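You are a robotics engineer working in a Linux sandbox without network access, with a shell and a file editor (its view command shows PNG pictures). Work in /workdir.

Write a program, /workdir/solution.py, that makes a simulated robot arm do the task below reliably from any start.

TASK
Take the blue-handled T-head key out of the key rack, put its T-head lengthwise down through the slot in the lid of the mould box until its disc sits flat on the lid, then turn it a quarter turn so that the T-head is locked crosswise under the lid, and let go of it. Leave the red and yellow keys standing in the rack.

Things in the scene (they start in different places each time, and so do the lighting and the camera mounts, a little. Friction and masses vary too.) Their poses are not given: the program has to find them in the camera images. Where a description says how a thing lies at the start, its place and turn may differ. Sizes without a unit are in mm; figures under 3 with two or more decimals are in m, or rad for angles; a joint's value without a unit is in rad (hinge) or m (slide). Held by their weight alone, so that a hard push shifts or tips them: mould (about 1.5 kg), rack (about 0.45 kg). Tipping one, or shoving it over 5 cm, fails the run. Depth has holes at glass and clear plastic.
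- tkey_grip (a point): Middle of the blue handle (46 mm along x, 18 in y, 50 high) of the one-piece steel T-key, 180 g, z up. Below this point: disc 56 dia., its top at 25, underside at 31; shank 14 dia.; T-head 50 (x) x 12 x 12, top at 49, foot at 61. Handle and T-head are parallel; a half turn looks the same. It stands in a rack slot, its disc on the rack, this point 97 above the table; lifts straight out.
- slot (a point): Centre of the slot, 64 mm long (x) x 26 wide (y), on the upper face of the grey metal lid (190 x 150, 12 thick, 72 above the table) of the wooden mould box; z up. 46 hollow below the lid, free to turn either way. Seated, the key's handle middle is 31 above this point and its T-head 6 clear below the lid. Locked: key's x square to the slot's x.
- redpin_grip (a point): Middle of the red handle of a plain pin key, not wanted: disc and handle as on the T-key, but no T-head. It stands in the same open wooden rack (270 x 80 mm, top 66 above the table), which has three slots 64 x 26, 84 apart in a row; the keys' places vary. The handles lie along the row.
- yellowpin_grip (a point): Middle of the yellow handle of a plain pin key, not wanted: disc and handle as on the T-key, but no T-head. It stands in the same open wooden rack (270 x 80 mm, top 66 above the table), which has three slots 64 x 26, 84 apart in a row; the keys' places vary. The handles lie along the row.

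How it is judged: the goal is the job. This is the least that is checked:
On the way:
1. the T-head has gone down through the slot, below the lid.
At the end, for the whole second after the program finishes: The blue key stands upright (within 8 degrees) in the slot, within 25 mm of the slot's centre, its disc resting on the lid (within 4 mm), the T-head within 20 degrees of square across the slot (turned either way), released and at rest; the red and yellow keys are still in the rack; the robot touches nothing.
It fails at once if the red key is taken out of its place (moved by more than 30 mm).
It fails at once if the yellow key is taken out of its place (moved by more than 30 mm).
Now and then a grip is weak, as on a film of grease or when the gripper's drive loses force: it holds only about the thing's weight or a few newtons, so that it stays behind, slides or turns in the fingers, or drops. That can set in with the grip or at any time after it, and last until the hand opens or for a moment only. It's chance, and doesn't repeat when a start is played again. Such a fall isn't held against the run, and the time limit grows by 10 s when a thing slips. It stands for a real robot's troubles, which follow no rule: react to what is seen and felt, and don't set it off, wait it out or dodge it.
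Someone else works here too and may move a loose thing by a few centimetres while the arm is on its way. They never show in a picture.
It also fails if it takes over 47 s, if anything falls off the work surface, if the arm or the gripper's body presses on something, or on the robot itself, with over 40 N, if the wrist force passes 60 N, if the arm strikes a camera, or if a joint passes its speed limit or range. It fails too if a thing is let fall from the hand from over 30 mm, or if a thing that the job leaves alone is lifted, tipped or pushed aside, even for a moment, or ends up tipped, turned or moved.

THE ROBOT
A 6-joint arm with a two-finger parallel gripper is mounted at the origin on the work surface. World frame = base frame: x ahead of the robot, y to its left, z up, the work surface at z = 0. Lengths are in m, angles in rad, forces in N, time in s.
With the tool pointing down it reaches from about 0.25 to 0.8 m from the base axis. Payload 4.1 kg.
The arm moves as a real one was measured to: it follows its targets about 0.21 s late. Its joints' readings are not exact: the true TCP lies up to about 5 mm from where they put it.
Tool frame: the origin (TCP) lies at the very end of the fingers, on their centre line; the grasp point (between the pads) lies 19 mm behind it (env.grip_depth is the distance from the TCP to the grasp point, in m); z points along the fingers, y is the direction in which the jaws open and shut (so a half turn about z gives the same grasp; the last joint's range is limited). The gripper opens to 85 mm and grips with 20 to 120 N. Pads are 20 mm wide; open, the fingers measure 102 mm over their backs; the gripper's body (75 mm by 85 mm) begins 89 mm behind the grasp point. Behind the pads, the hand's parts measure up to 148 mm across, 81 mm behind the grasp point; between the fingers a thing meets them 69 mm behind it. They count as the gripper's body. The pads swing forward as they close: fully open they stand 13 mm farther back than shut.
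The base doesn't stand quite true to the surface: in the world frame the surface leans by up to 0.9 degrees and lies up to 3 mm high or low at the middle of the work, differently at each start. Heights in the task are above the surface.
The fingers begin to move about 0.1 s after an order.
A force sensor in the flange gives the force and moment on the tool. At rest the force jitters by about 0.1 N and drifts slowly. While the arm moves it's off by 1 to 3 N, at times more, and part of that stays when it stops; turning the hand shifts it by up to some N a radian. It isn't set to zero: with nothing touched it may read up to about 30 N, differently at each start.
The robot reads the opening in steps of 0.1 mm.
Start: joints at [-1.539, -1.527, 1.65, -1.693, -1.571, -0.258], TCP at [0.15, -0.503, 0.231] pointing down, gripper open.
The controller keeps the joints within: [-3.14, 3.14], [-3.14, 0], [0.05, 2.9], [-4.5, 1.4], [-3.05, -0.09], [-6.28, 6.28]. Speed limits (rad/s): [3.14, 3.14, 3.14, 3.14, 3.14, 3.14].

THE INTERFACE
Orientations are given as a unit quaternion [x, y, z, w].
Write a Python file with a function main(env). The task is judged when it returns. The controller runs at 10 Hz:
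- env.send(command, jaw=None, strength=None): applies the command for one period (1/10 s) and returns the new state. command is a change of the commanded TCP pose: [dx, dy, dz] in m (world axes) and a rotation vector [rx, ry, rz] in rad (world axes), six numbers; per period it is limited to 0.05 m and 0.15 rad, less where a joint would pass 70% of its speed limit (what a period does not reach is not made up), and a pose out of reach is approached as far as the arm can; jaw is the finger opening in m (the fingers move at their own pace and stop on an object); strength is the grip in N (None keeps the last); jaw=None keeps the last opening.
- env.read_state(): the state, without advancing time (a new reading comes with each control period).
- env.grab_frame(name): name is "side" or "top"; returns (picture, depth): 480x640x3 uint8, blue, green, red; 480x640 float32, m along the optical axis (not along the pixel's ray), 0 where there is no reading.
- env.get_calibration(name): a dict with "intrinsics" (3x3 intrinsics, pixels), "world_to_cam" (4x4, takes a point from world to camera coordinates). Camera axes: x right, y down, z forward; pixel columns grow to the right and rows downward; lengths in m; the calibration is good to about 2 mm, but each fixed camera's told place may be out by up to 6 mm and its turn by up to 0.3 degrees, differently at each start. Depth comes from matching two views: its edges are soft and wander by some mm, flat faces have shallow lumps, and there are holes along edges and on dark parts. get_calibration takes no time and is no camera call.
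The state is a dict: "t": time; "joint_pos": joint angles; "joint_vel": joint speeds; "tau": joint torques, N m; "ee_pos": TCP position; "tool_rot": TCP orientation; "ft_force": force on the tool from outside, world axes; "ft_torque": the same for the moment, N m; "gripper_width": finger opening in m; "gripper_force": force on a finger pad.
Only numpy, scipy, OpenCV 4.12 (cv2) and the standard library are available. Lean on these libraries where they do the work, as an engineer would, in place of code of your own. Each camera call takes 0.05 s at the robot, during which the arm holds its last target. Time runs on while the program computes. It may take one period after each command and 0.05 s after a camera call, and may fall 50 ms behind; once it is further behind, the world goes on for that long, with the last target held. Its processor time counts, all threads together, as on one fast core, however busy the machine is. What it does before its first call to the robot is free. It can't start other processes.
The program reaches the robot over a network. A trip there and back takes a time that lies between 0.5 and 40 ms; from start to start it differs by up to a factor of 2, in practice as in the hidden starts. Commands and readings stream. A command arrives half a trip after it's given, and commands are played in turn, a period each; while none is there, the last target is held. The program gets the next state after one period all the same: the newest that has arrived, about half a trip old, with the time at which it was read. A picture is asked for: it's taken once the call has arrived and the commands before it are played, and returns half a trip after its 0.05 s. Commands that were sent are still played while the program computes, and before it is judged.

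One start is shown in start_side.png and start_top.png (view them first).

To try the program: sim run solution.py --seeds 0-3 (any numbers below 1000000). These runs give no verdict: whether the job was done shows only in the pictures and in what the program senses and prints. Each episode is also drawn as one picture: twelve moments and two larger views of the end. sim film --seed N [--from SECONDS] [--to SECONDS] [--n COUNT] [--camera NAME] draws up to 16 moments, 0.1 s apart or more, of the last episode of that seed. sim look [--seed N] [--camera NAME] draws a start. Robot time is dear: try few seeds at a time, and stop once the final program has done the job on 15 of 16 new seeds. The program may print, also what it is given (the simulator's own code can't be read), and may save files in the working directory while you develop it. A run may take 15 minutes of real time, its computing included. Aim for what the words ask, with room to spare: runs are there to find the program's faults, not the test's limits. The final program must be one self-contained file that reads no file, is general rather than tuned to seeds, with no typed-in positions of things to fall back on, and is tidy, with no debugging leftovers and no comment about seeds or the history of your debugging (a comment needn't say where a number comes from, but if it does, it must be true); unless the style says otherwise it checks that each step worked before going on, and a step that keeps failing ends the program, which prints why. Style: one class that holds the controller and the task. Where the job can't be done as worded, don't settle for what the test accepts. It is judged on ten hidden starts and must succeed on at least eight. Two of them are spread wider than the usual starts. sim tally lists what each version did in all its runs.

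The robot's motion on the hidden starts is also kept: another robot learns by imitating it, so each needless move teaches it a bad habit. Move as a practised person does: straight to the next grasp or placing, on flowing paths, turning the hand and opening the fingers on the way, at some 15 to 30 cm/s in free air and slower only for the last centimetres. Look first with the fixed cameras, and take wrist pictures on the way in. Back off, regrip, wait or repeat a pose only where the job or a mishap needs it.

View /workdir/start_side.png

View /workdir/start_top.png

```bash
cd /workdir; ls -la; sim --help; sim run --help; nproc; python3 -c "import matplotlib; print(1)"
```

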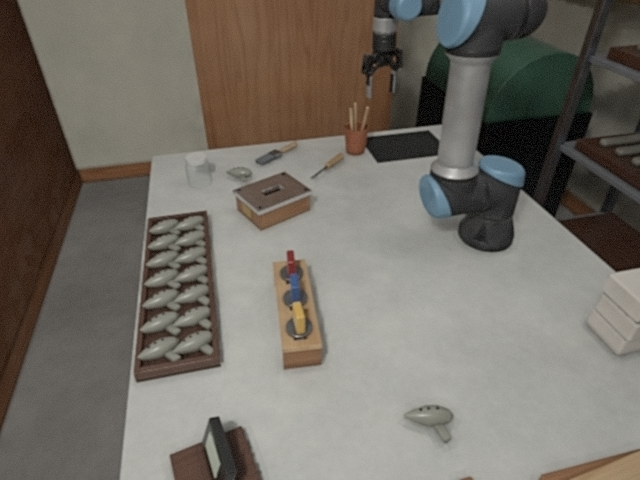

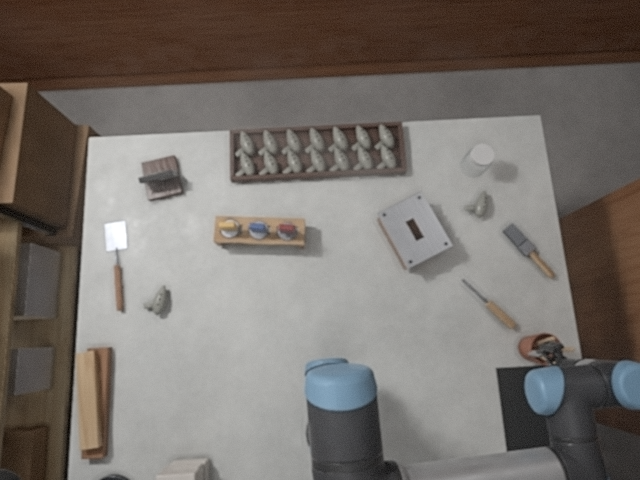

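```text
total 820
drwxr-xr-x  3 agent agent   4096 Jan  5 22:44 .
drwxr-xr-x 23 root  root    4096 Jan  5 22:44 ..
drwxr-xr-x  2 agent agent   4096 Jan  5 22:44 pics
-rw-r--r--  1 agent agent 420475 Jan  1  1970 start_side.png
-rw-r--r--  1 agent agent 401844 Jan  1  1970 start_top.png
usage: sim [-h] {run,look,film,tally} ...

positional arguments:
  {run,look,film,tally}

options:
  -h, --help            show this help message and exit
usage: sim run [-h] [--seeds SEEDS] [--film] program

positional arguments:
  program

options:
  -h, --help     show this help message and exit
  --seeds SEEDS
  --film
4
Traceback (most recent call last):
  File "<string>", line 1, in <module>
    import matplotlib; print(1)
    ^^^^^^^^^^^^^^^^^
ModuleNotFoundError: No module named 'matplotlib'
```

```bash
cd /workdir; mkdir -p data; cat > cap.py <<'E'
import numpy as np, pickle, time, os
def main(env):
    d={'state':env.read_state(),'gd':env.grip_depth}
    for n in ('top','side'):
        d[n+'_cal']=env.get_calibration(n)
        d[n]=[env.grab_frame(n) for _ in range(3)]
    print(d['state'],d['top_cal'],d['side_cal'],[a for a in dir(env) if a[0]!='_'], env.read_state()['t'])
    pickle.dump(d,open('data/c_%.5f.pkl'%abs(d['top_cal']['world_to_cam'][0][3]),'wb'))
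E
time sim run cap.py --seeds 0-7; ls data pics
```

```text
seed 0: ran (1.69 s)
  peaks (forces smoothed over 0.04 s; joint_speed as a share of its limit): {'wrist_N': 0.02, 'joint_speed': 0.0}
  printed:
    {'t': 0.0, 'joint_pos': array([-1.539096, -1.527096,  1.649604, -1.6932  , -1.5708  , -0.258108]), 'joint_vel': array([ 0.00091462, -0.00080162, -0.00300478, -0.00014634, -0.00289112,
            0.00017031]), 'tau': array([-1.23031842e-01, -2.43651174e+01, -2.30141981e+01, -2.54413347e+00,
            2.01150437e-03,  2.71363567e-03]), 'ee_pos': array([ 0.15001983, -0.50309449,  0.23115472]), 'tool_rot': array([ 8.01800644e-01, -5.97591603e-01, -3.39194425e-05, -3.96719619e-05]), 'ft_force': array([  5.03354559,   9.34705529, -15.63543077]), 'ft_torque': array([ 0.31993037, -0.02012468,  0.09144276]), 'gripper_force': 0.0, 'gripper_width': 0.08537600000000001} {'intrinsics': array([[442.08357079,   0.        , 320.95642114],
           [  0.        , 442.08357079, 242.70491916],
           [  0.        ,   0.        ,   1.        ]]), 'world_to_cam': array([[-0.02275505, -0.9996848 , -0.01060683,  0.02182695],
           [-0.97411919,  0.02455719, -0.22469703,  0.53937478],
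           [ 0.22488668,  0.00521933, -0.97437095,  1.2450074 ],
           [ 0.        ,  0.        ,  0.        ,  1.        ]])} {'intrinsics': array([[463.32338711,   0.        , 312.90885525],
           [  0.        , 463.32338711, 232.42202948],
           [  0.        ,   0.        ,   1.        ]]), 'world_to_cam': array([[-0.98117447,  0.19212428,  0.01961916,  0.51323885],
           [ 0.09480389,  0.56767052, -0.81777894,  0.04326685],
           [-0.16825241, -0.80052385, -0.57519795,  1.30947188],
           [ 0.        ,  0.        ,  0.        ,  1.        ]])} ['PlanningError', 'get_calibration', 'grab_frame', 'grip_depth', 'read_state', 'send'] 0.3833
seed 1: ran (1.7 s)
  peaks (forces smoothed over 0.04 s; joint_speed as a share of its limit): {'wrist_N': 0.02, 'joint_speed': 0.0}
  printed:
    {'t': 0.0, 'joint_pos': array([-1.539096, -1.527096,  1.649604, -1.6932  , -1.5708  , -0.258096]), 'joint_vel': array([ 0.00033459,  0.0005999 , -0.00155119, -0.00032032,  0.00279942,
            0.00156196]), 'tau': array([ 3.29239590e-01, -2.47309627e+01, -2.29735352e+01, -2.52832341e+00,
            3.06592188e-02,  6.33621771e-03]), 'ee_pos': array([ 0.15001983, -0.50309449,  0.23115472]), 'tool_rot': array([ 8.01797059e-01, -5.97596414e-01, -3.39196806e-05, -3.96717583e-05]), 'ft_force': array([ 1.30147354, -9.14426608, -4.03810586]), 'ft_torque': array([ 0.02576943, -0.00379614,  0.02396801]), 'gripper_force': 0.0, 'gripper_width': 0.08537600000000001} {'intrinsics': array([[442.08357079,   0.        , 320.95642114],
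           [  0.        , 442.08357079, 242.70491916],
           [  0.        ,   0.        ,   1.        ]]), 'world_to_cam': array([[-3.71658495e-02, -9.99271966e-01, -8.61607502e-03,
             4.56751276e-02],
           [-9.74820237e-01,  3.81507868e-02, -2.19704399e-01,
             5.35779888e-01],
           [ 2.19873157e-01,  2.33623678e-04, -9.75528442e-01,
             1.26927750e+00],
           [ 0.00000000e+00,  0.00000000e+00,  0.00000000e+00,
             1.00000000e+00]])} {'intrinsics': array([[463.32338711,   0.        , 312.90885525],
           [  0.        , 463.32338711, 232.42202948],
           [  0.        ,   0.        ,   1.        ]]), 'world_to_cam': array([[-0.97538007,  0.22044445, -0.00616188,  0.50706469],
           [ 0.13111169,  0.55719801, -0.81996347,  0.01601942],
           [-0.17732301, -0.80058392, -0.57238268,  1.33307954],
           [ 0.        ,  0.        ,  0.        ,  1.        ]])} ['PlanningError', 'get_calibration', 'grab_frame', 'grip_depth', 'read_state', 'send'] 0.3917
seed 2: ran (1.66 s)
  peaks (forces smoothed over 0.04 s; joint_speed as a share of its limit): {'wrist_N': 0.02, 'joint_speed': 0.0}
  printed:
    {'t': 0.0, 'joint_pos': array([-1.539096, -1.527096,  1.649604, -1.6932  , -1.5708  , -0.258096]), 'joint_vel': array([-0.00061302, -0.00094751,  0.00116831,  0.00083959,  0.00105054,
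           -0.001514  ]), 'tau': array([-2.28148034e-01, -2.42993285e+01, -2.30217468e+01, -2.54748204e+00,
           -2.40114861e-03, -4.80620800e-03]), 'ee_pos': array([ 0.15001983, -0.50309449,  0.23115472]), 'tool_rot': array([ 8.01797059e-01, -5.97596414e-01, -3.39196806e-05, -3.96717583e-05]), 'ft_force': array([ -0.37927244,  -3.29260081, -13.4800302 ]), 'ft_torque': array([ 0.06447632, -0.20551822,  0.04903861]), 'gripper_force': 0.0, 'gripper_width': 0.08537600000000001} {'intrinsics': array([[442.08357079,   0.        , 320.95642114],
           [  0.        , 442.08357079, 242.70491916],
           [  0.        ,   0.        ,   1.        ]]), 'world_to_cam': array([[-0.08713629, -0.99616542, -0.00785681,  0.05773433],
           [-0.96909546,  0.08659026, -0.23098943,  0.53979006],
           [ 0.230784  , -0.01251356, -0.97292454,  1.266197  ],
           [ 0.        ,  0.        ,  0.        ,  1.        ]])} {'intrinsics': array([[463.32338711,   0.        , 312.90885525],
           [  0.        , 463.32338711, 232.42202948],
           [  0.        ,   0.        ,   1.        ]]), 'world_to_cam': array([[-0.98398972,  0.17820312,  0.00280627,  0.53184088],
           [ 0.1032946 ,  0.58305506, -0.80583932,  0.03341574],
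           [-0.14523929, -0.79264774, -0.59212761,  1.33181968],
           [ 0.        ,  0.        ,  0.        ,  1.        ]])} ['PlanningError', 'get_calibration', 'grab_frame', 'grip_depth', 'read_state', 'send'] 0.3583
seed 3: ran (1.66 s)
  peaks (forces smoothed over 0.04 s; joint_speed as a share of its limit): {'wrist_N': 0.03, 'joint_speed': 0.0}
  printed:
    {'t': 0.0, 'joint_pos': array([-1.539096, -1.527096,  1.649604, -1.6932  , -1.5708  , -0.258096]), 'joint_vel': array([-1.03641853e-03,  9.48165204e-04,  6.88872825e-04,  9.70715643e-04,
           -1.90162790e-05, -1.03666244e-03]), 'tau': array([-4.25787948e-01, -2.45745812e+01, -2.29951739e+01, -2.52868772e+00,
           -1.95733449e-02, -9.65260987e-04]), 'ee_pos': array([ 0.15001983, -0.50309449,  0.23115472]), 'tool_rot': array([ 8.01797059e-01, -5.97596414e-01, -3.39196806e-05, -3.96717583e-05]), 'ft_force': array([4.48283627, 0.14516585, 0.73738824]), 'ft_torque': array([-0.00781965, -0.05705422,  0.03996941]), 'gripper_force': 0.0, 'gripper_width': 0.08537600000000001} {'intrinsics': array([[442.08357079,   0.        , 320.95642114],
           [  0.        , 442.08357079, 242.70491916],
           [  0.        ,   0.        ,   1.        ]]), 'world_to_cam': array([[ 0.08400245, -0.99645323,  0.00495483, -0.00819133],
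           [-0.97293781, -0.08309218, -0.21561008,  0.5192172 ],
           [ 0.21525707,  0.01329103, -0.97646697,  1.27061656],
           [ 0.        ,  0.        ,  0.        ,  1.        ]])} {'intrinsics': array([[463.32338711,   0.        , 312.90885525],
           [  0.        , 463.32338711, 232.42202948],
           [  0.        ,   0.        ,   1.        ]]), 'world_to_cam': array([[-0.98172847,  0.19014914, -0.00724687,  0.49966204],
           [ 0.11104017,  0.54153486, -0.83331271,  0.05246167],
           [-0.15452926, -0.8188915 , -0.55275439,  1.3133743 ],
           [ 0.        ,  0.        ,  0.        ,  1.        ]])} ['PlanningError', 'get_calibration', 'grab_frame', 'grip_depth', 'read_state', 'send'] 0.3583
seed 4: ran (1.71 s)
  peaks (forces smoothed over 0.04 s; joint_speed as a share of its limit): {'wrist_N': 0.02, 'joint_speed': 0.0}
  printed:
    {'t': 0.0, 'joint_pos': array([-1.539096, -1.527096,  1.649604, -1.6932  , -1.5708  , -0.258096]), 'joint_vel': array([-3.84388194e-04,  4.49479894e-04,  4.72283840e-05, -1.71657059e-03,
           -3.55725888e-04,  3.48135379e-04]), 'tau': array([ 2.70460170e-01, -2.48228033e+01, -2.29717082e+01, -2.52368387e+00,
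            1.15818929e-02, -3.75550950e-03]), 'ee_pos': array([ 0.15001983, -0.50309449,  0.23115472]), 'tool_rot': array([ 8.01797059e-01, -5.97596414e-01, -3.39196806e-05, -3.96717583e-05]), 'ft_force': array([-11.34184067,  -1.0970607 ,  -3.34540525]), 'ft_torque': array([-0.05607998,  0.31415258,  0.09438019]), 'gripper_force': 0.0, 'gripper_width': 0.08537600000000001} {'intrinsics': array([[442.08357079,   0.        , 320.95642114],
           [  0.        , 442.08357079, 242.70491916],
           [  0.        ,   0.        ,   1.        ]]), 'world_to_cam': array([[ 0.07665606, -0.9970392 ,  0.00605722, -0.01248875],
           [-0.97163603, -0.0760633 , -0.22391473,  0.54029788],
           [ 0.2237125 ,  0.01127901, -0.97458991,  1.27314256],
           [ 0.        ,  0.        ,  0.        ,  1.        ]])} {'intrinsics': array([[463.32338711,   0.        , 312.90885525],
           [  0.        , 463.32338711, 232.42202948],
           [  0.        ,   0.        ,   1.        ]]), 'world_to_cam': array([[-0.97070455,  0.23983391,  0.01457297,  0.48764196],
           [ 0.12634179,  0.56106458, -0.81807352,  0.04076175],
           [-0.20437815, -0.79226652, -0.57492899,  1.33879825],
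           [ 0.        ,  0.        ,  0.        ,  1.        ]])} ['PlanningError', 'get_calibration', 'grab_frame', 'grip_depth', 'read_state', 'send'] 0.4
seed 5: ran (1.68 s)
  peaks (forces smoothed over 0.04 s; joint_speed as a share of its limit): {'wrist_N': 0.03, 'joint_speed': 0.0}
  printed:
    {'t': 0.0, 'joint_pos': array([-1.539096, -1.527096,  1.649604, -1.6932  , -1.5708  , -0.258096]), 'joint_vel': array([ 0.00030218,  0.0021936 , -0.00066014, -0.00224133,  0.00050339,
           -0.00015907]), 'tau': array([-2.01049058e-01, -2.42103973e+01, -2.30406344e+01, -2.54606781e+00,
           -5.56413776e-03,  3.06553762e-03]), 'ee_pos': array([ 0.15001983, -0.50309449,  0.23115472]), 'tool_rot': array([ 8.01797059e-01, -5.97596414e-01, -3.39196806e-05, -3.96717583e-05]), 'ft_force': array([  2.00270793, -10.94444822,  -2.18922329]), 'ft_torque': array([-0.74738728, -0.06928614, -0.34227002]), 'gripper_force': 0.0, 'gripper_width': 0.08537600000000001} {'intrinsics': array([[442.08357079,   0.        , 320.95642114],
           [  0.        , 442.08357079, 242.70491916],
           [  0.        ,   0.        ,   1.        ]]), 'world_to_cam': array([[-0.09337083, -0.99550481, -0.0158763 ,  0.06181918],
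           [-0.97068193,  0.09456687, -0.2209835 ,  0.52652518],
           [ 0.22149151, -0.00522257, -0.97514832,  1.25720476],
           [ 0.        ,  0.        ,  0.        ,  1.        ]])} {'intrinsics': array([[463.32338711,   0.        , 312.90885525],
           [  0.        , 463.32338711, 232.42202948],
           [  0.        ,   0.        ,   1.        ]]), 'world_to_cam': array([[-0.97770149,  0.20916286, -0.01872686,  0.50669931],
           [ 0.13524076,  0.55891486, -0.81812231,  0.03764491],
           [-0.16065408, -0.80241204, -0.57473923,  1.32024309],
           [ 0.        ,  0.        ,  0.        ,  1.        ]])} ['PlanningError', 'get_calibration', 'grab_frame', 'grip_depth', 'read_state', 'send'] 0.375
seed 6: ran (1.69 s)
  peaks (forces smoothed over 0.04 s; joint_speed as a share of its limit): {'wrist_N': 0.02, 'joint_speed': 0.0}
  printed:
    {'t': 0.0, 'joint_pos': array([-1.539096, -1.527096,  1.649604, -1.6932  , -1.5708  , -0.258096]), 'joint_vel': array([-0.00105192,  0.00188927, -0.00038825, -0.00121219, -0.00084132,
            0.00061235]), 'tau': array([ 2.23573579e-01, -2.46052962e+01, -2.29915836e+01, -2.52631480e+00,
            2.69977409e-02,  3.05740230e-03]), 'ee_pos': array([ 0.15001983, -0.50309449,  0.23115472]), 'tool_rot': array([ 8.01797059e-01, -5.97596414e-01, -3.39196806e-05, -3.96717583e-05]), 'ft_force': array([-4.74395668, 12.54251139,  1.36914005]), 'ft_torque': array([ 0.38999305,  0.1822025 , -0.3502442 ]), 'gripper_force': 0.0, 'gripper_width': 0.08537600000000001} {'intrinsics': array([[442.08357079,   0.        , 320.95642114],
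           [  0.        , 442.08357079, 242.70491916],
           [  0.        ,   0.        ,   1.        ]]), 'world_to_cam': array([[ 2.32077741e-02, -9.99724376e-01,  3.54569586e-03,
            -5.16612875e-03],
           [-9.79429513e-01, -2.34474688e-02, -2.00419672e-01,
             5.44857504e-01],
           [ 2.00447569e-01,  1.17853530e-03, -9.79703722e-01,
             1.26793088e+00],
           [ 0.00000000e+00,  0.00000000e+00,  0.00000000e+00,
             1.00000000e+00]])} {'intrinsics': array([[463.32338711,   0.        , 312.90885525],
           [  0.        , 463.32338711, 232.42202948],
           [  0.        ,   0.        ,   1.        ]]), 'world_to_cam': array([[-0.97741767,  0.20909976,  0.03052845,  0.49326169],
           [ 0.09197127,  0.5510058 , -0.8294178 ,  0.070954  ],
           [-0.19025242, -0.80787988, -0.55779398,  1.32732641],
           [ 0.        ,  0.        ,  0.        ,  1.        ]])} ['PlanningError', 'get_calibration', 'grab_frame', 'grip_depth', 'read_state', 'send'] 0.3833
seed 7: ran (1.67 s)
  peaks (forces smoothed over 0.04 s; joint_speed as a share of its limit): {'wrist_N': 0.02, 'joint_speed': 0.0}
  printed:
    {'t': 0.0, 'joint_pos': array([-1.539096, -1.527096,  1.649604, -1.6932  , -1.5708  , -0.258096]), 'joint_vel': array([-0.00068435,  0.00016508,  0.00024178,  0.00051689,  0.00259943,
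           -0.00146126]), 'tau': array([-3.65567637e-01, -2.42308157e+01, -2.30330970e+01, -2.53474841e+00,
           -1.49860533e-02, -9.55099627e-03]), 'ee_pos': array([ 0.15001983, -0.50309449,  0.23115472]), 'tool_rot': array([ 8.01797059e-01, -5.97596414e-01, -3.39196806e-05, -3.96717583e-05]), 'ft_force': array([ 2.65648207, -8.78930979,  0.93430719]), 'ft_torque': array([-0.20402547, -0.07280721, -0.08303278]), 'gripper_force': 0.0, 'gripper_width': 0.08537600000000001} {'intrinsics': array([[442.08357079,   0.        , 320.95642114],
           [  0.        , 442.08357079, 242.70491916],
           [  0.        ,   0.        ,   1.        ]]), 'world_to_cam': array([[ 0.09663121, -0.99531256, -0.00391424, -0.01749933],
           [-0.96504374, -0.09272848, -0.24513673,  0.53529689],
           [ 0.24362471,  0.02746527, -0.96948061,  1.24288337],
           [ 0.        ,  0.        ,  0.        ,  1.        ]])} {'intrinsics': array([[463.32338711,   0.        , 312.90885525],
           [  0.        , 463.32338711, 232.42202948],
           [  0.        ,   0.        ,   1.        ]]), 'world_to_cam': array([[-0.97432554,  0.22346619, -0.02743355,  0.49466739],
           [ 0.15647615,  0.58450569, -0.79615847, -0.00634703],
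           [-0.16187944, -0.78001023, -0.60446596,  1.31337176],
           [ 0.        ,  0.        ,  0.        ,  1.        ]])} ['PlanningError', 'get_calibration', 'grab_frame', 'grip_depth', 'read_state', 'send'] 0.3667
8 run
data:
c_0.00517.pkl
c_0.00819.pkl
c_0.01249.pkl
c_0.01750.pkl
c_0.02183.pkl
c_0.04568.pkl
c_0.05773.pkl
c_0.06182.pkl

pics:

real	0m11.179s
user	0m0.032s
sys	0m0.000s
```

```bash
cd /workdir; cat > v.py <<'E'
import numpy as np,cv2,pickle,glob
fs=sorted(glob.glob('data/c_*.pkl'))
D=[pickle.load(open(f,'rb')) for f in fs]
print(D[0]['gd'])
cv2.imwrite('a.png',np.vstack([np.hstack([d['top'][0][0][90:400] for d in D[i:i+2]]) for i in range(0,8,2)]))
def cloud(dep,cal):
    K=cal['intrinsics'];T=np.linalg.inv(cal['world_to_cam'])
    v,u=np.mgrid[:480,:640]
    p=np.dstack([(u-K[0,2])/K[0,0]*dep,(v-K[1,2])/K[1,1]*dep,dep])
    return p@T[:3,:3].T+T[:3,3]
for n,sl in(('top',np.s_[150:310,170:490]),('side',np.s_[150:390,170:410])):
  rows=[]
  for d in D[4:6]:
    im,dep=d[n][0];P=cloud(dep,d[n+'_cal'])
    h=cv2.applyColorMap(np.clip((P[...,2]+.01)/.14*255,0,255).astype('uint8'),cv2.COLORMAP_TURBO);h[dep==0]=0
    s=4 if n=='top' else 3
    rows.append((np.vstack if n=='top' else np.hstack)([cv2.resize(x[sl],None,fx=s,fy=s,interpolation=cv2.INTER_NEAREST) for x in(im,h)]))
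    a,b=d[n][0][1][sl],d[n][1][1][sl];m=(a>0)&(b>0);print(n,np.median(abs(a-b)[m])*1.48/1.41,np.std(d[n][0][0].astype(float)-d[n][1][0])/1.41)
  cv2.imwrite(n+'.png',rows[0] if n=='top' else np.vstack(rows))
E
python3 v.py
```

View /workdir/a.png

View /workdir/top.png

View /workdir/side.png

```text
0.0188
top 0.0031425767 2.2015646009205803
top 0.0032775893 2.421193483678185
side 0.0028900693 2.5352612424194128
side 0.0028781197 2.834721786883057
```

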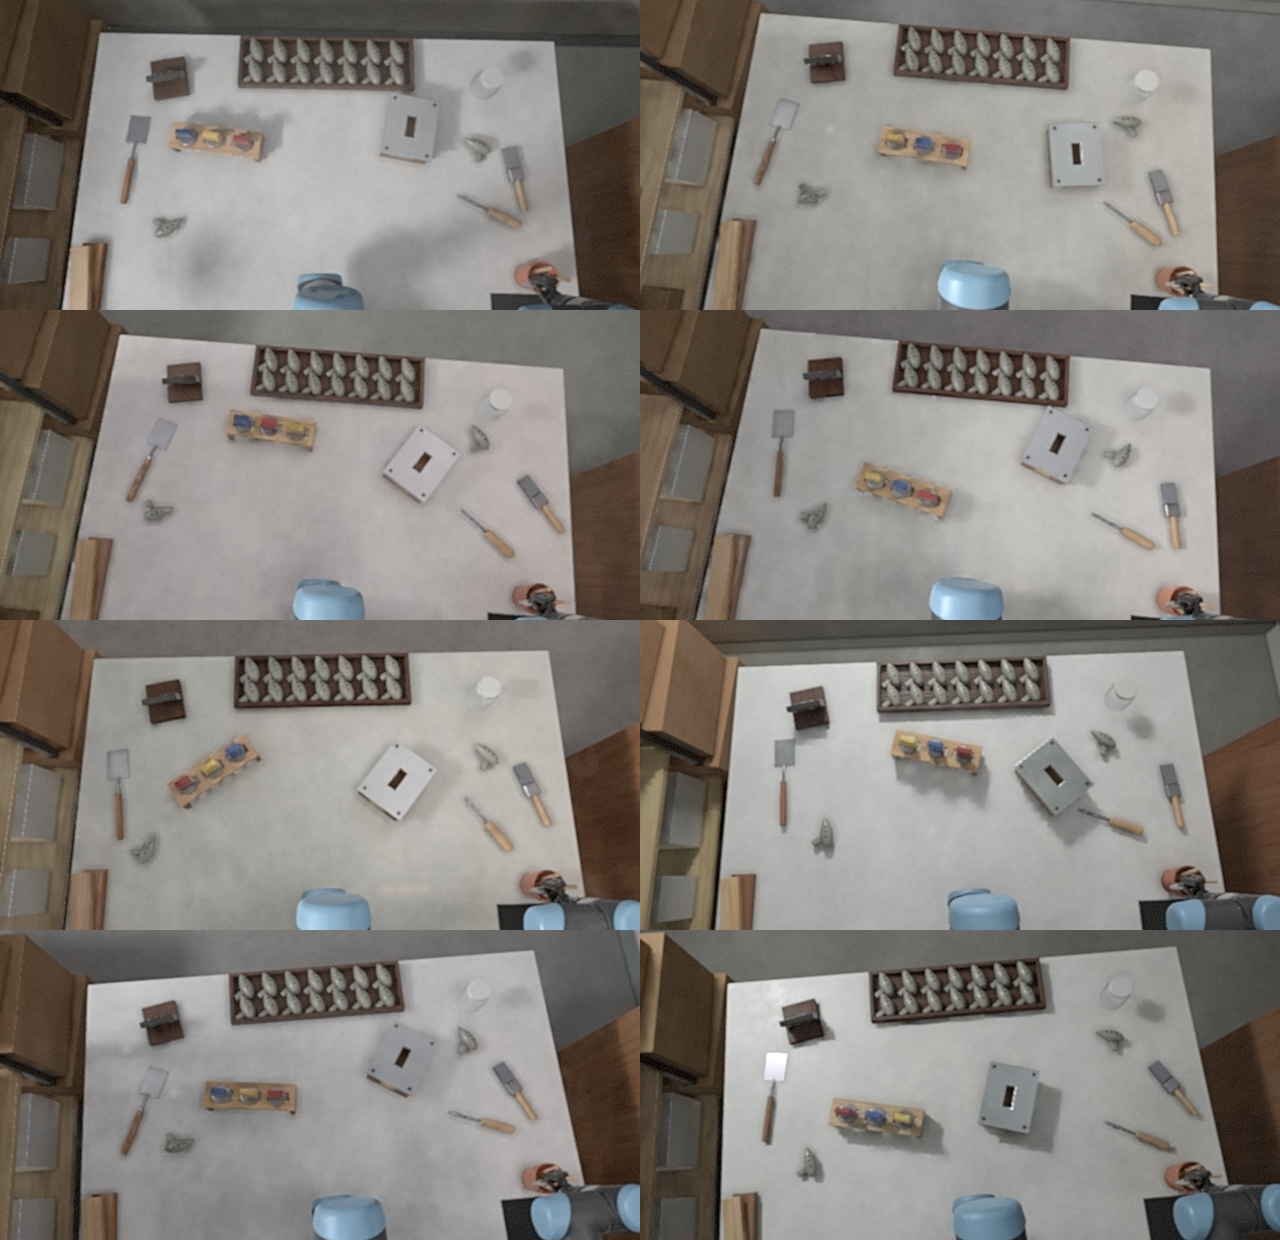

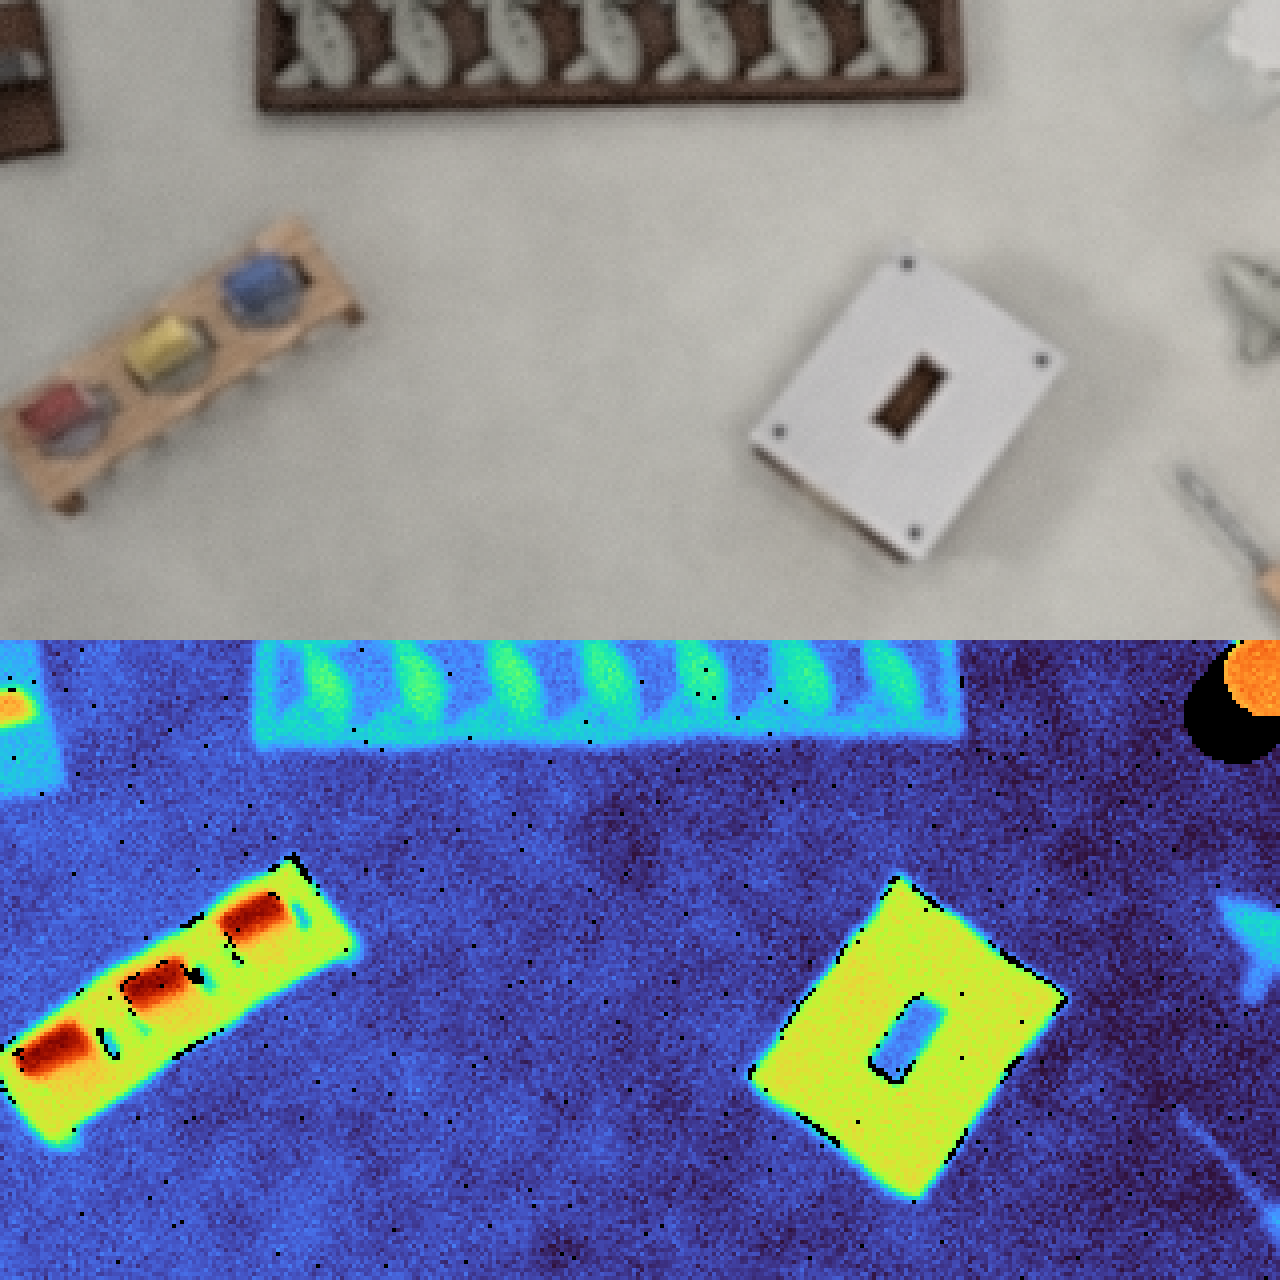

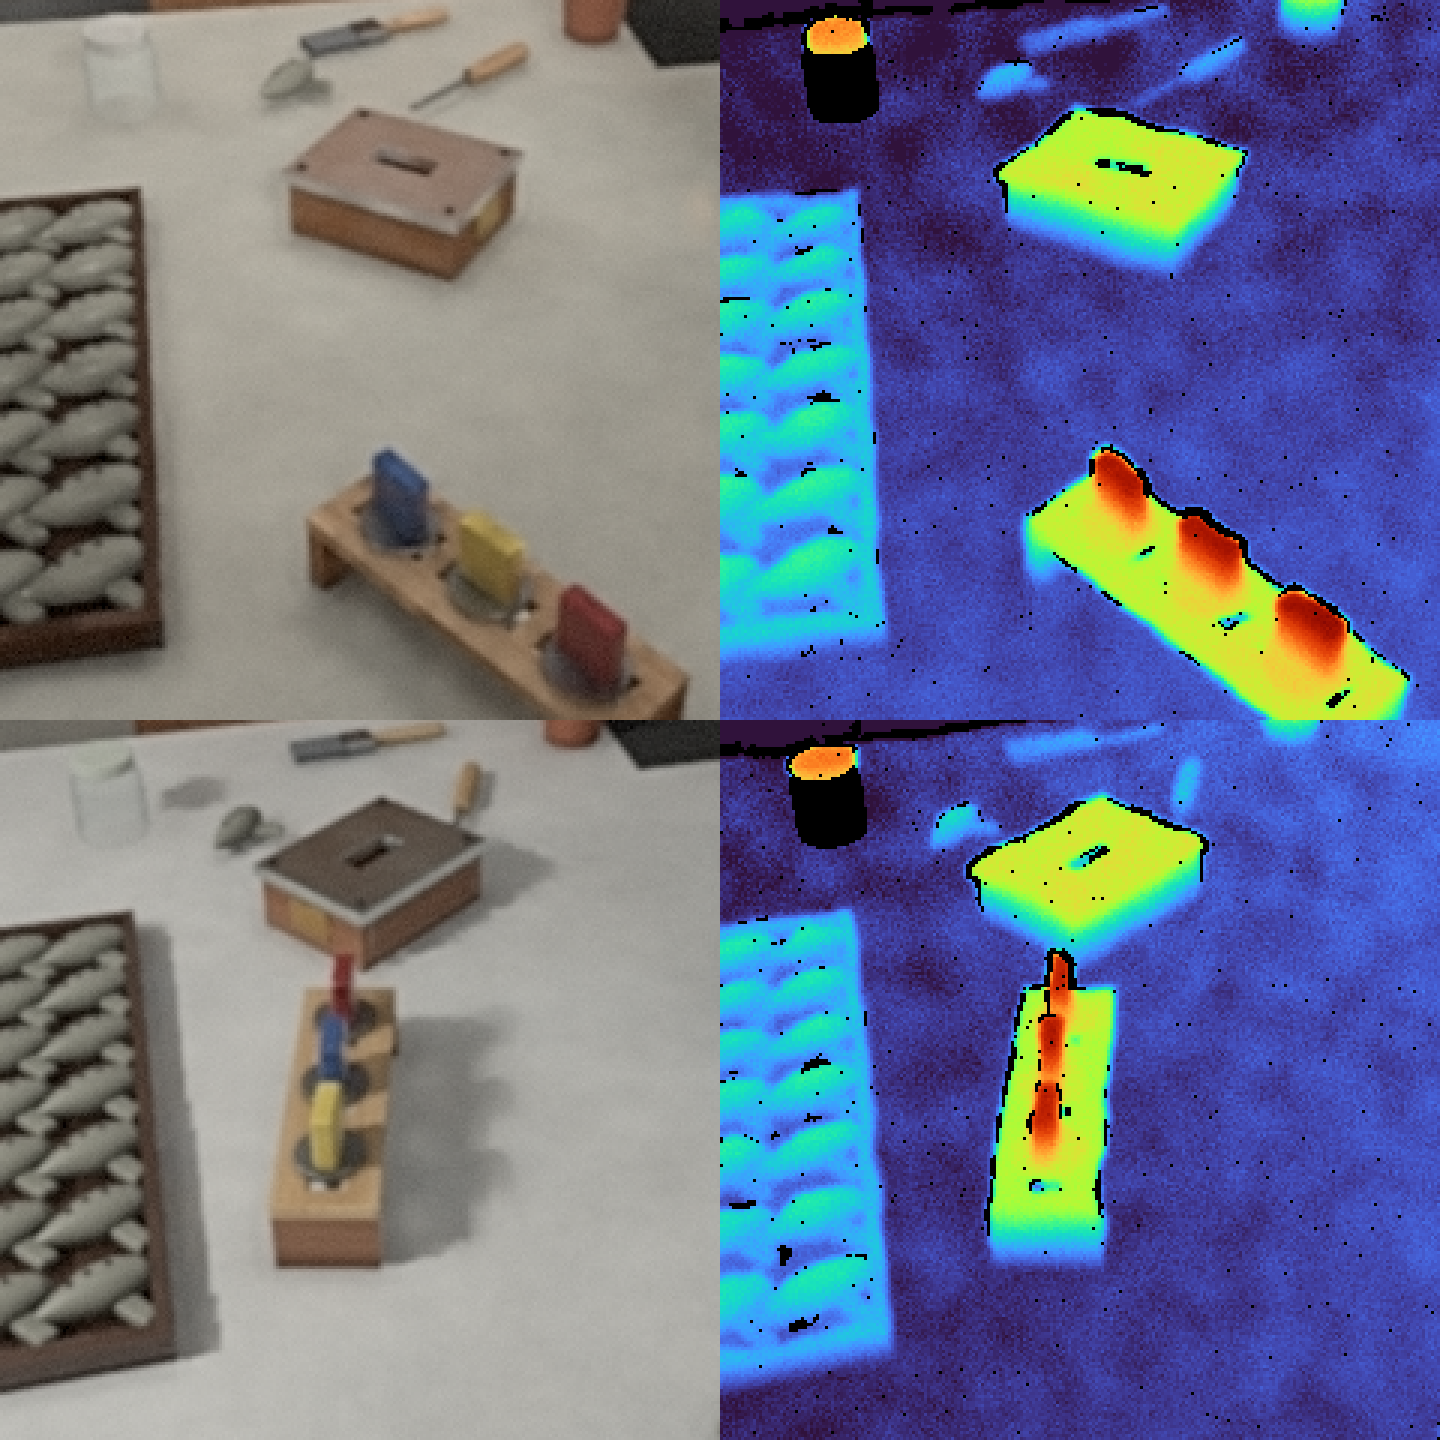

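```bash
cd /workdir; cat > probe.py <<'E'
import numpy as np, pickle, cv2
from scipy.spatial.transform import Rotation as R
def cloud(dep,cal):
    K=cal['intrinsics'];T=np.linalg.inv(cal['world_to_cam'])
    v,u=np.mgrid[:480,:640]
    return np.dstack([(u-K[0,2])/K[0,0]*dep,(v-K[1,2])/K[1,1]*dep,dep])@T[:3,:3].T+T[:3,3]
def find(fr,cal):
    im,dep=fr;P=cloud(dep,cal);r=np.hypot(P[...,0],P[...,1]);ok=(dep>0)&(r>.25)&(r<.85)&(P[...,0]>.1)
    q=P[ok&(abs(P[...,2])<.03)][::10];A=np.c_[q[:,:2],np.ones(len(q))];m=np.ones(len(q),bool)
    for t in(.012,.008,.006,.006):
        c=np.linalg.lstsq(A[m],q[m,2],rcond=None)[0];m=abs(A@c-q[:,2])<t
    h=P[...,2]-P[...,:2]@c[:2]-c[2]
    n,L,st,_=cv2.connectedComponentsWithStats((ok&(h>.058)&(h<.14)).astype('uint8'));o={'plane':c}
    for i in range(1,n):
        if st[i,4]<500:continue
        ce,(a,b),an=cv2.minAreaRect(P[L==i][:,:2].astype('f'))
        if a<b:a,b,an=b,a,an+90
        if abs(a-.19)<.03 and abs(b-.15)<.03:o['lid']=np.r_[ce,np.radians(an),np.median(h[L==i])]
        if abs(a-.27)<.03 and abs(b-.08)<.03:
            o['rack']=np.r_[ce,np.radians(an)]
            f=im.astype(float);m=(L==i)&(h>.105)&(f[...,0]>1.3*f[...,2]);o['key']=P[m].mean(0)
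    return o
def main(env):
    d={n+'_cal':env.get_calibration(n) for n in('top','side')};d['shots']=[];d['log']=[]
    def shot(): d['shots'].append(dict(s=env.read_state(),top=env.grab_frame('top'),side=env.grab_frame('side')))
    shot();np.set_printoptions(precision=4,suppress=True)
    o=find(d['shots'][0]['top'],d['top_cal']);o2=find(d['shots'][0]['side'],d['side_cal']);print(o);print(o2)
    s=env.read_state();x=R.from_quat(s['tool_rot']).as_matrix()[:,0];cur=np.r_[s['ee_pos'],np.arctan2(x[1],x[0])]
    def go(g,T,jaw=None,wait=4,guard=None):
        g=np.array(g,float);a=cur.copy();n=int(T*10);f0=env.read_state()['ft_force']
        for i in range(1,n+wait+1):
            u=min(i/n,1);p=a+(g-a)*(u*u*(3-2*u));e=p-cur
            s=env.send([*e[:3],0,0,e[3]],jaw=jaw,strength=80);cur[:]=p;d['log'].append((p,s))
            if guard and abs(s['ft_force'][2]-f0[2])>guard: print('guard',s['ee_pos']);return False
        return True
    near=lambda a,b:b+(a-b+np.pi/2)%np.pi-np.pi/2
    z=lambda p:(o['plane']+o2['plane'])@[p[0],p[1],1]/2
    k=o['key'][:2];y=near(o['rack'][2],cur[3])
    go([*k,z(k)+.19,y],3.5,.06);shot();go([*k,z(k)+.14,y],.6);shot();go([*k,z(k)+.085,y],1);shot()
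    go(cur,.5,0.);shot();go([*k,z(k)+.18,y],1.5);shot()
    l=o['lid'][:2];y=near(o['lid'][2],y)
    go([*l,z(l)+.17,y],2.5);shot();go([*l,z(l)+.135,y],.6);shot()
    if go([*l,z(l)+.105,y],2,guard=5): go([*l,z(l)+.083,y],2.5,guard=5)
    go(cur,.1);shot()
    pickle.dump(d,open('data/p_%.5f.pkl'%abs(d['top_cal']['world_to_cam'][0][3]),'wb'))
E
sim run probe.py --seeds 0-2; python3 - <<'E'
import probe,pickle,glob,numpy as np
np.set_printoptions(precision=1,suppress=True)
for f in sorted(glob.glob('data/c_*')):
    d=pickle.load(open(f,'rb'));a,b=[probe.find(d[n][0],d[n+'_cal']) for n in('top','side')]
    print({k:(a[k]-b[k])*1e3 for k in a if k in b},a['lid'][3],b['lid'][3],a['plane']@[.5,0,1],b['plane']@[.5,0,1])
E
```

```text
seed 0: ran (17.08 s)
  peaks (forces smoothed over 0.04 s; joint_speed as a share of its limit): {'wrist_N': 36.58, 'joint_speed': 0.32}
  printed:
    {'plane': array([-0.0008,  0.0095,  0.0003]), 'rack': array([0.5587, 0.3307, 2.1523]), 'key': array([0.6027, 0.2577, 0.1204]), 'lid': array([ 0.5161, -0.212 ,  2.4705,  0.0714])}
    {'plane': array([-0.0048,  0.0107,  0.0013]), 'lid': array([ 0.5105, -0.22  ,  2.4684,  0.071 ]), 'rack': array([0.5497, 0.3251, 2.1802]), 'key': array([0.5974, 0.2653, 0.1184])}
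    guard [ 0.516  -0.212   0.1195]
seed 1: ran (17.21 s)
  peaks (forces smoothed over 0.04 s; joint_speed as a share of its limit): {'wrist_N': 47.36, 'joint_speed': 0.32}
  printed:
    {'plane': array([-0.0132,  0.004 ,  0.0023]), 'rack': array([0.6116, 0.1016, 1.3146]), 'key': array([0.61  , 0.0973, 0.1137]), 'lid': array([ 0.5212, -0.25  ,  0.6213,  0.0712])}
    {'plane': array([-0.0153, -0.0021,  0.0071]), 'lid': array([ 0.5237, -0.2667,  0.6212,  0.0703]), 'rack': array([0.6174, 0.0863, 1.3404]), 'key': array([0.6189, 0.0943, 0.1141])}
    guard [ 0.5215 -0.2502  0.118 ]
seed 2: ran (17.1 s)
  peaks (forces smoothed over 0.04 s; joint_speed as a share of its limit): {'wrist_N': 42.54, 'joint_speed': 0.41}; upsets: ['mould was moved 19 mm at 12.0 s']
  printed:
    {'plane': array([0.0059, 0.0106, 0.0026]), 'lid': array([ 0.6002, -0.241 ,  2.5645,  0.071 ]), 'rack': array([0.5228, 0.2257, 1.4439]), 'key': array([0.529 , 0.3044, 0.1258])}
    {'plane': array([ 0.0082,  0.0128, -0.0108]), 'lid': array([ 0.6031, -0.244 ,  2.5372,  0.0707]), 'rack': array([0.5227, 0.2215, 1.4466]), 'key': array([0.5347, 0.3168, 0.1164])}
    guard [ 0.6008 -0.2413  0.1184]
seed 0 drawn, picture: /workdir/pics/film_11_0.png
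seed 1 drawn, picture: /workdir/pics/film_11_1.png
seed 2 drawn, picture: /workdir/pics/film_11_2.png
3 run
{'plane': array([-1.9, -4.1,  5.6]), 'lid': array([  0.2,   5.9, -16. ,  -0.9]), 'rack': array([ -2.1,  -2. , -19.3]), 'key': array([ -7.5, -18.6,   3.8])} 0.07073133761271566 0.07158218272918743 0.006725851641246052 0.002022685252285406
{'plane': array([-0.7,  2.3,  3.6]), 'lid': array([ 7.2,  4.2, 57.3,  0.6])} 0.07119906027385062 0.07056252299180454 0.0020296187701734835 -0.0012798378771228629
{'plane': array([ 0.7, -2.9,  3. ]), 'lid': array([-7.3,  8.5, 32.9, -0.3])} 0.07084662818038857 0.07112389748980716 0.0005655172486067556 -0.0027462731317798032
{'plane': array([ 4.1, -1. ,  0.2]), 'lid': array([-2.9,  9.4, -7.3, -0.1]), 'rack': array([-2.2,  2.1,  0.8]), 'key': array([ -7.1, -11.2,   3.2])} 0.07181417793847836 0.07196321511781874 0.0025390326634447623 0.00031068183952257227
{'plane': array([ 4.1, -0.8, -1.1]), 'rack': array([  4.4,   9.7, -15.4]), 'key': array([ 5.4, -5.7,  2.8]), 'lid': array([ 7.2,  9.8, -3.2,  0.3])} 0.07142491919661947 0.07107745473827443 -0.0001561328343312901 -0.0010719619456874827
{'plane': array([ 1.5,  6.1, -4.5]), 'rack': array([ -4.6,  16.4, -10.2]), 'key': array([-9.2,  1.4, -1.1]), 'lid': array([ -3. ,  16.4, -12.2,   1.5])} 0.07123588369001442 0.0696890014138164 -0.004296573585269905 -0.0005651889399947881
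{'plane': array([-2.1, -2.1, 13.1]), 'lid': array([-1.3,  2.5, -3.1,  0.1]), 'rack': array([-0.7,  3.5,  3.1]), 'key': array([ -5.6, -10.9,  11.1])} 0.07096769939234741 0.07084828645057342 0.0055260026194854095 -0.006539166056718271
{'plane': array([-0.2, -1.9, -2.5]), 'lid': array([ -2.3,   5.8, -14.2,   2.1])} 0.07210433427577174 0.06997816177788795 -0.0037392426896572365 -0.0011404035089375658
```

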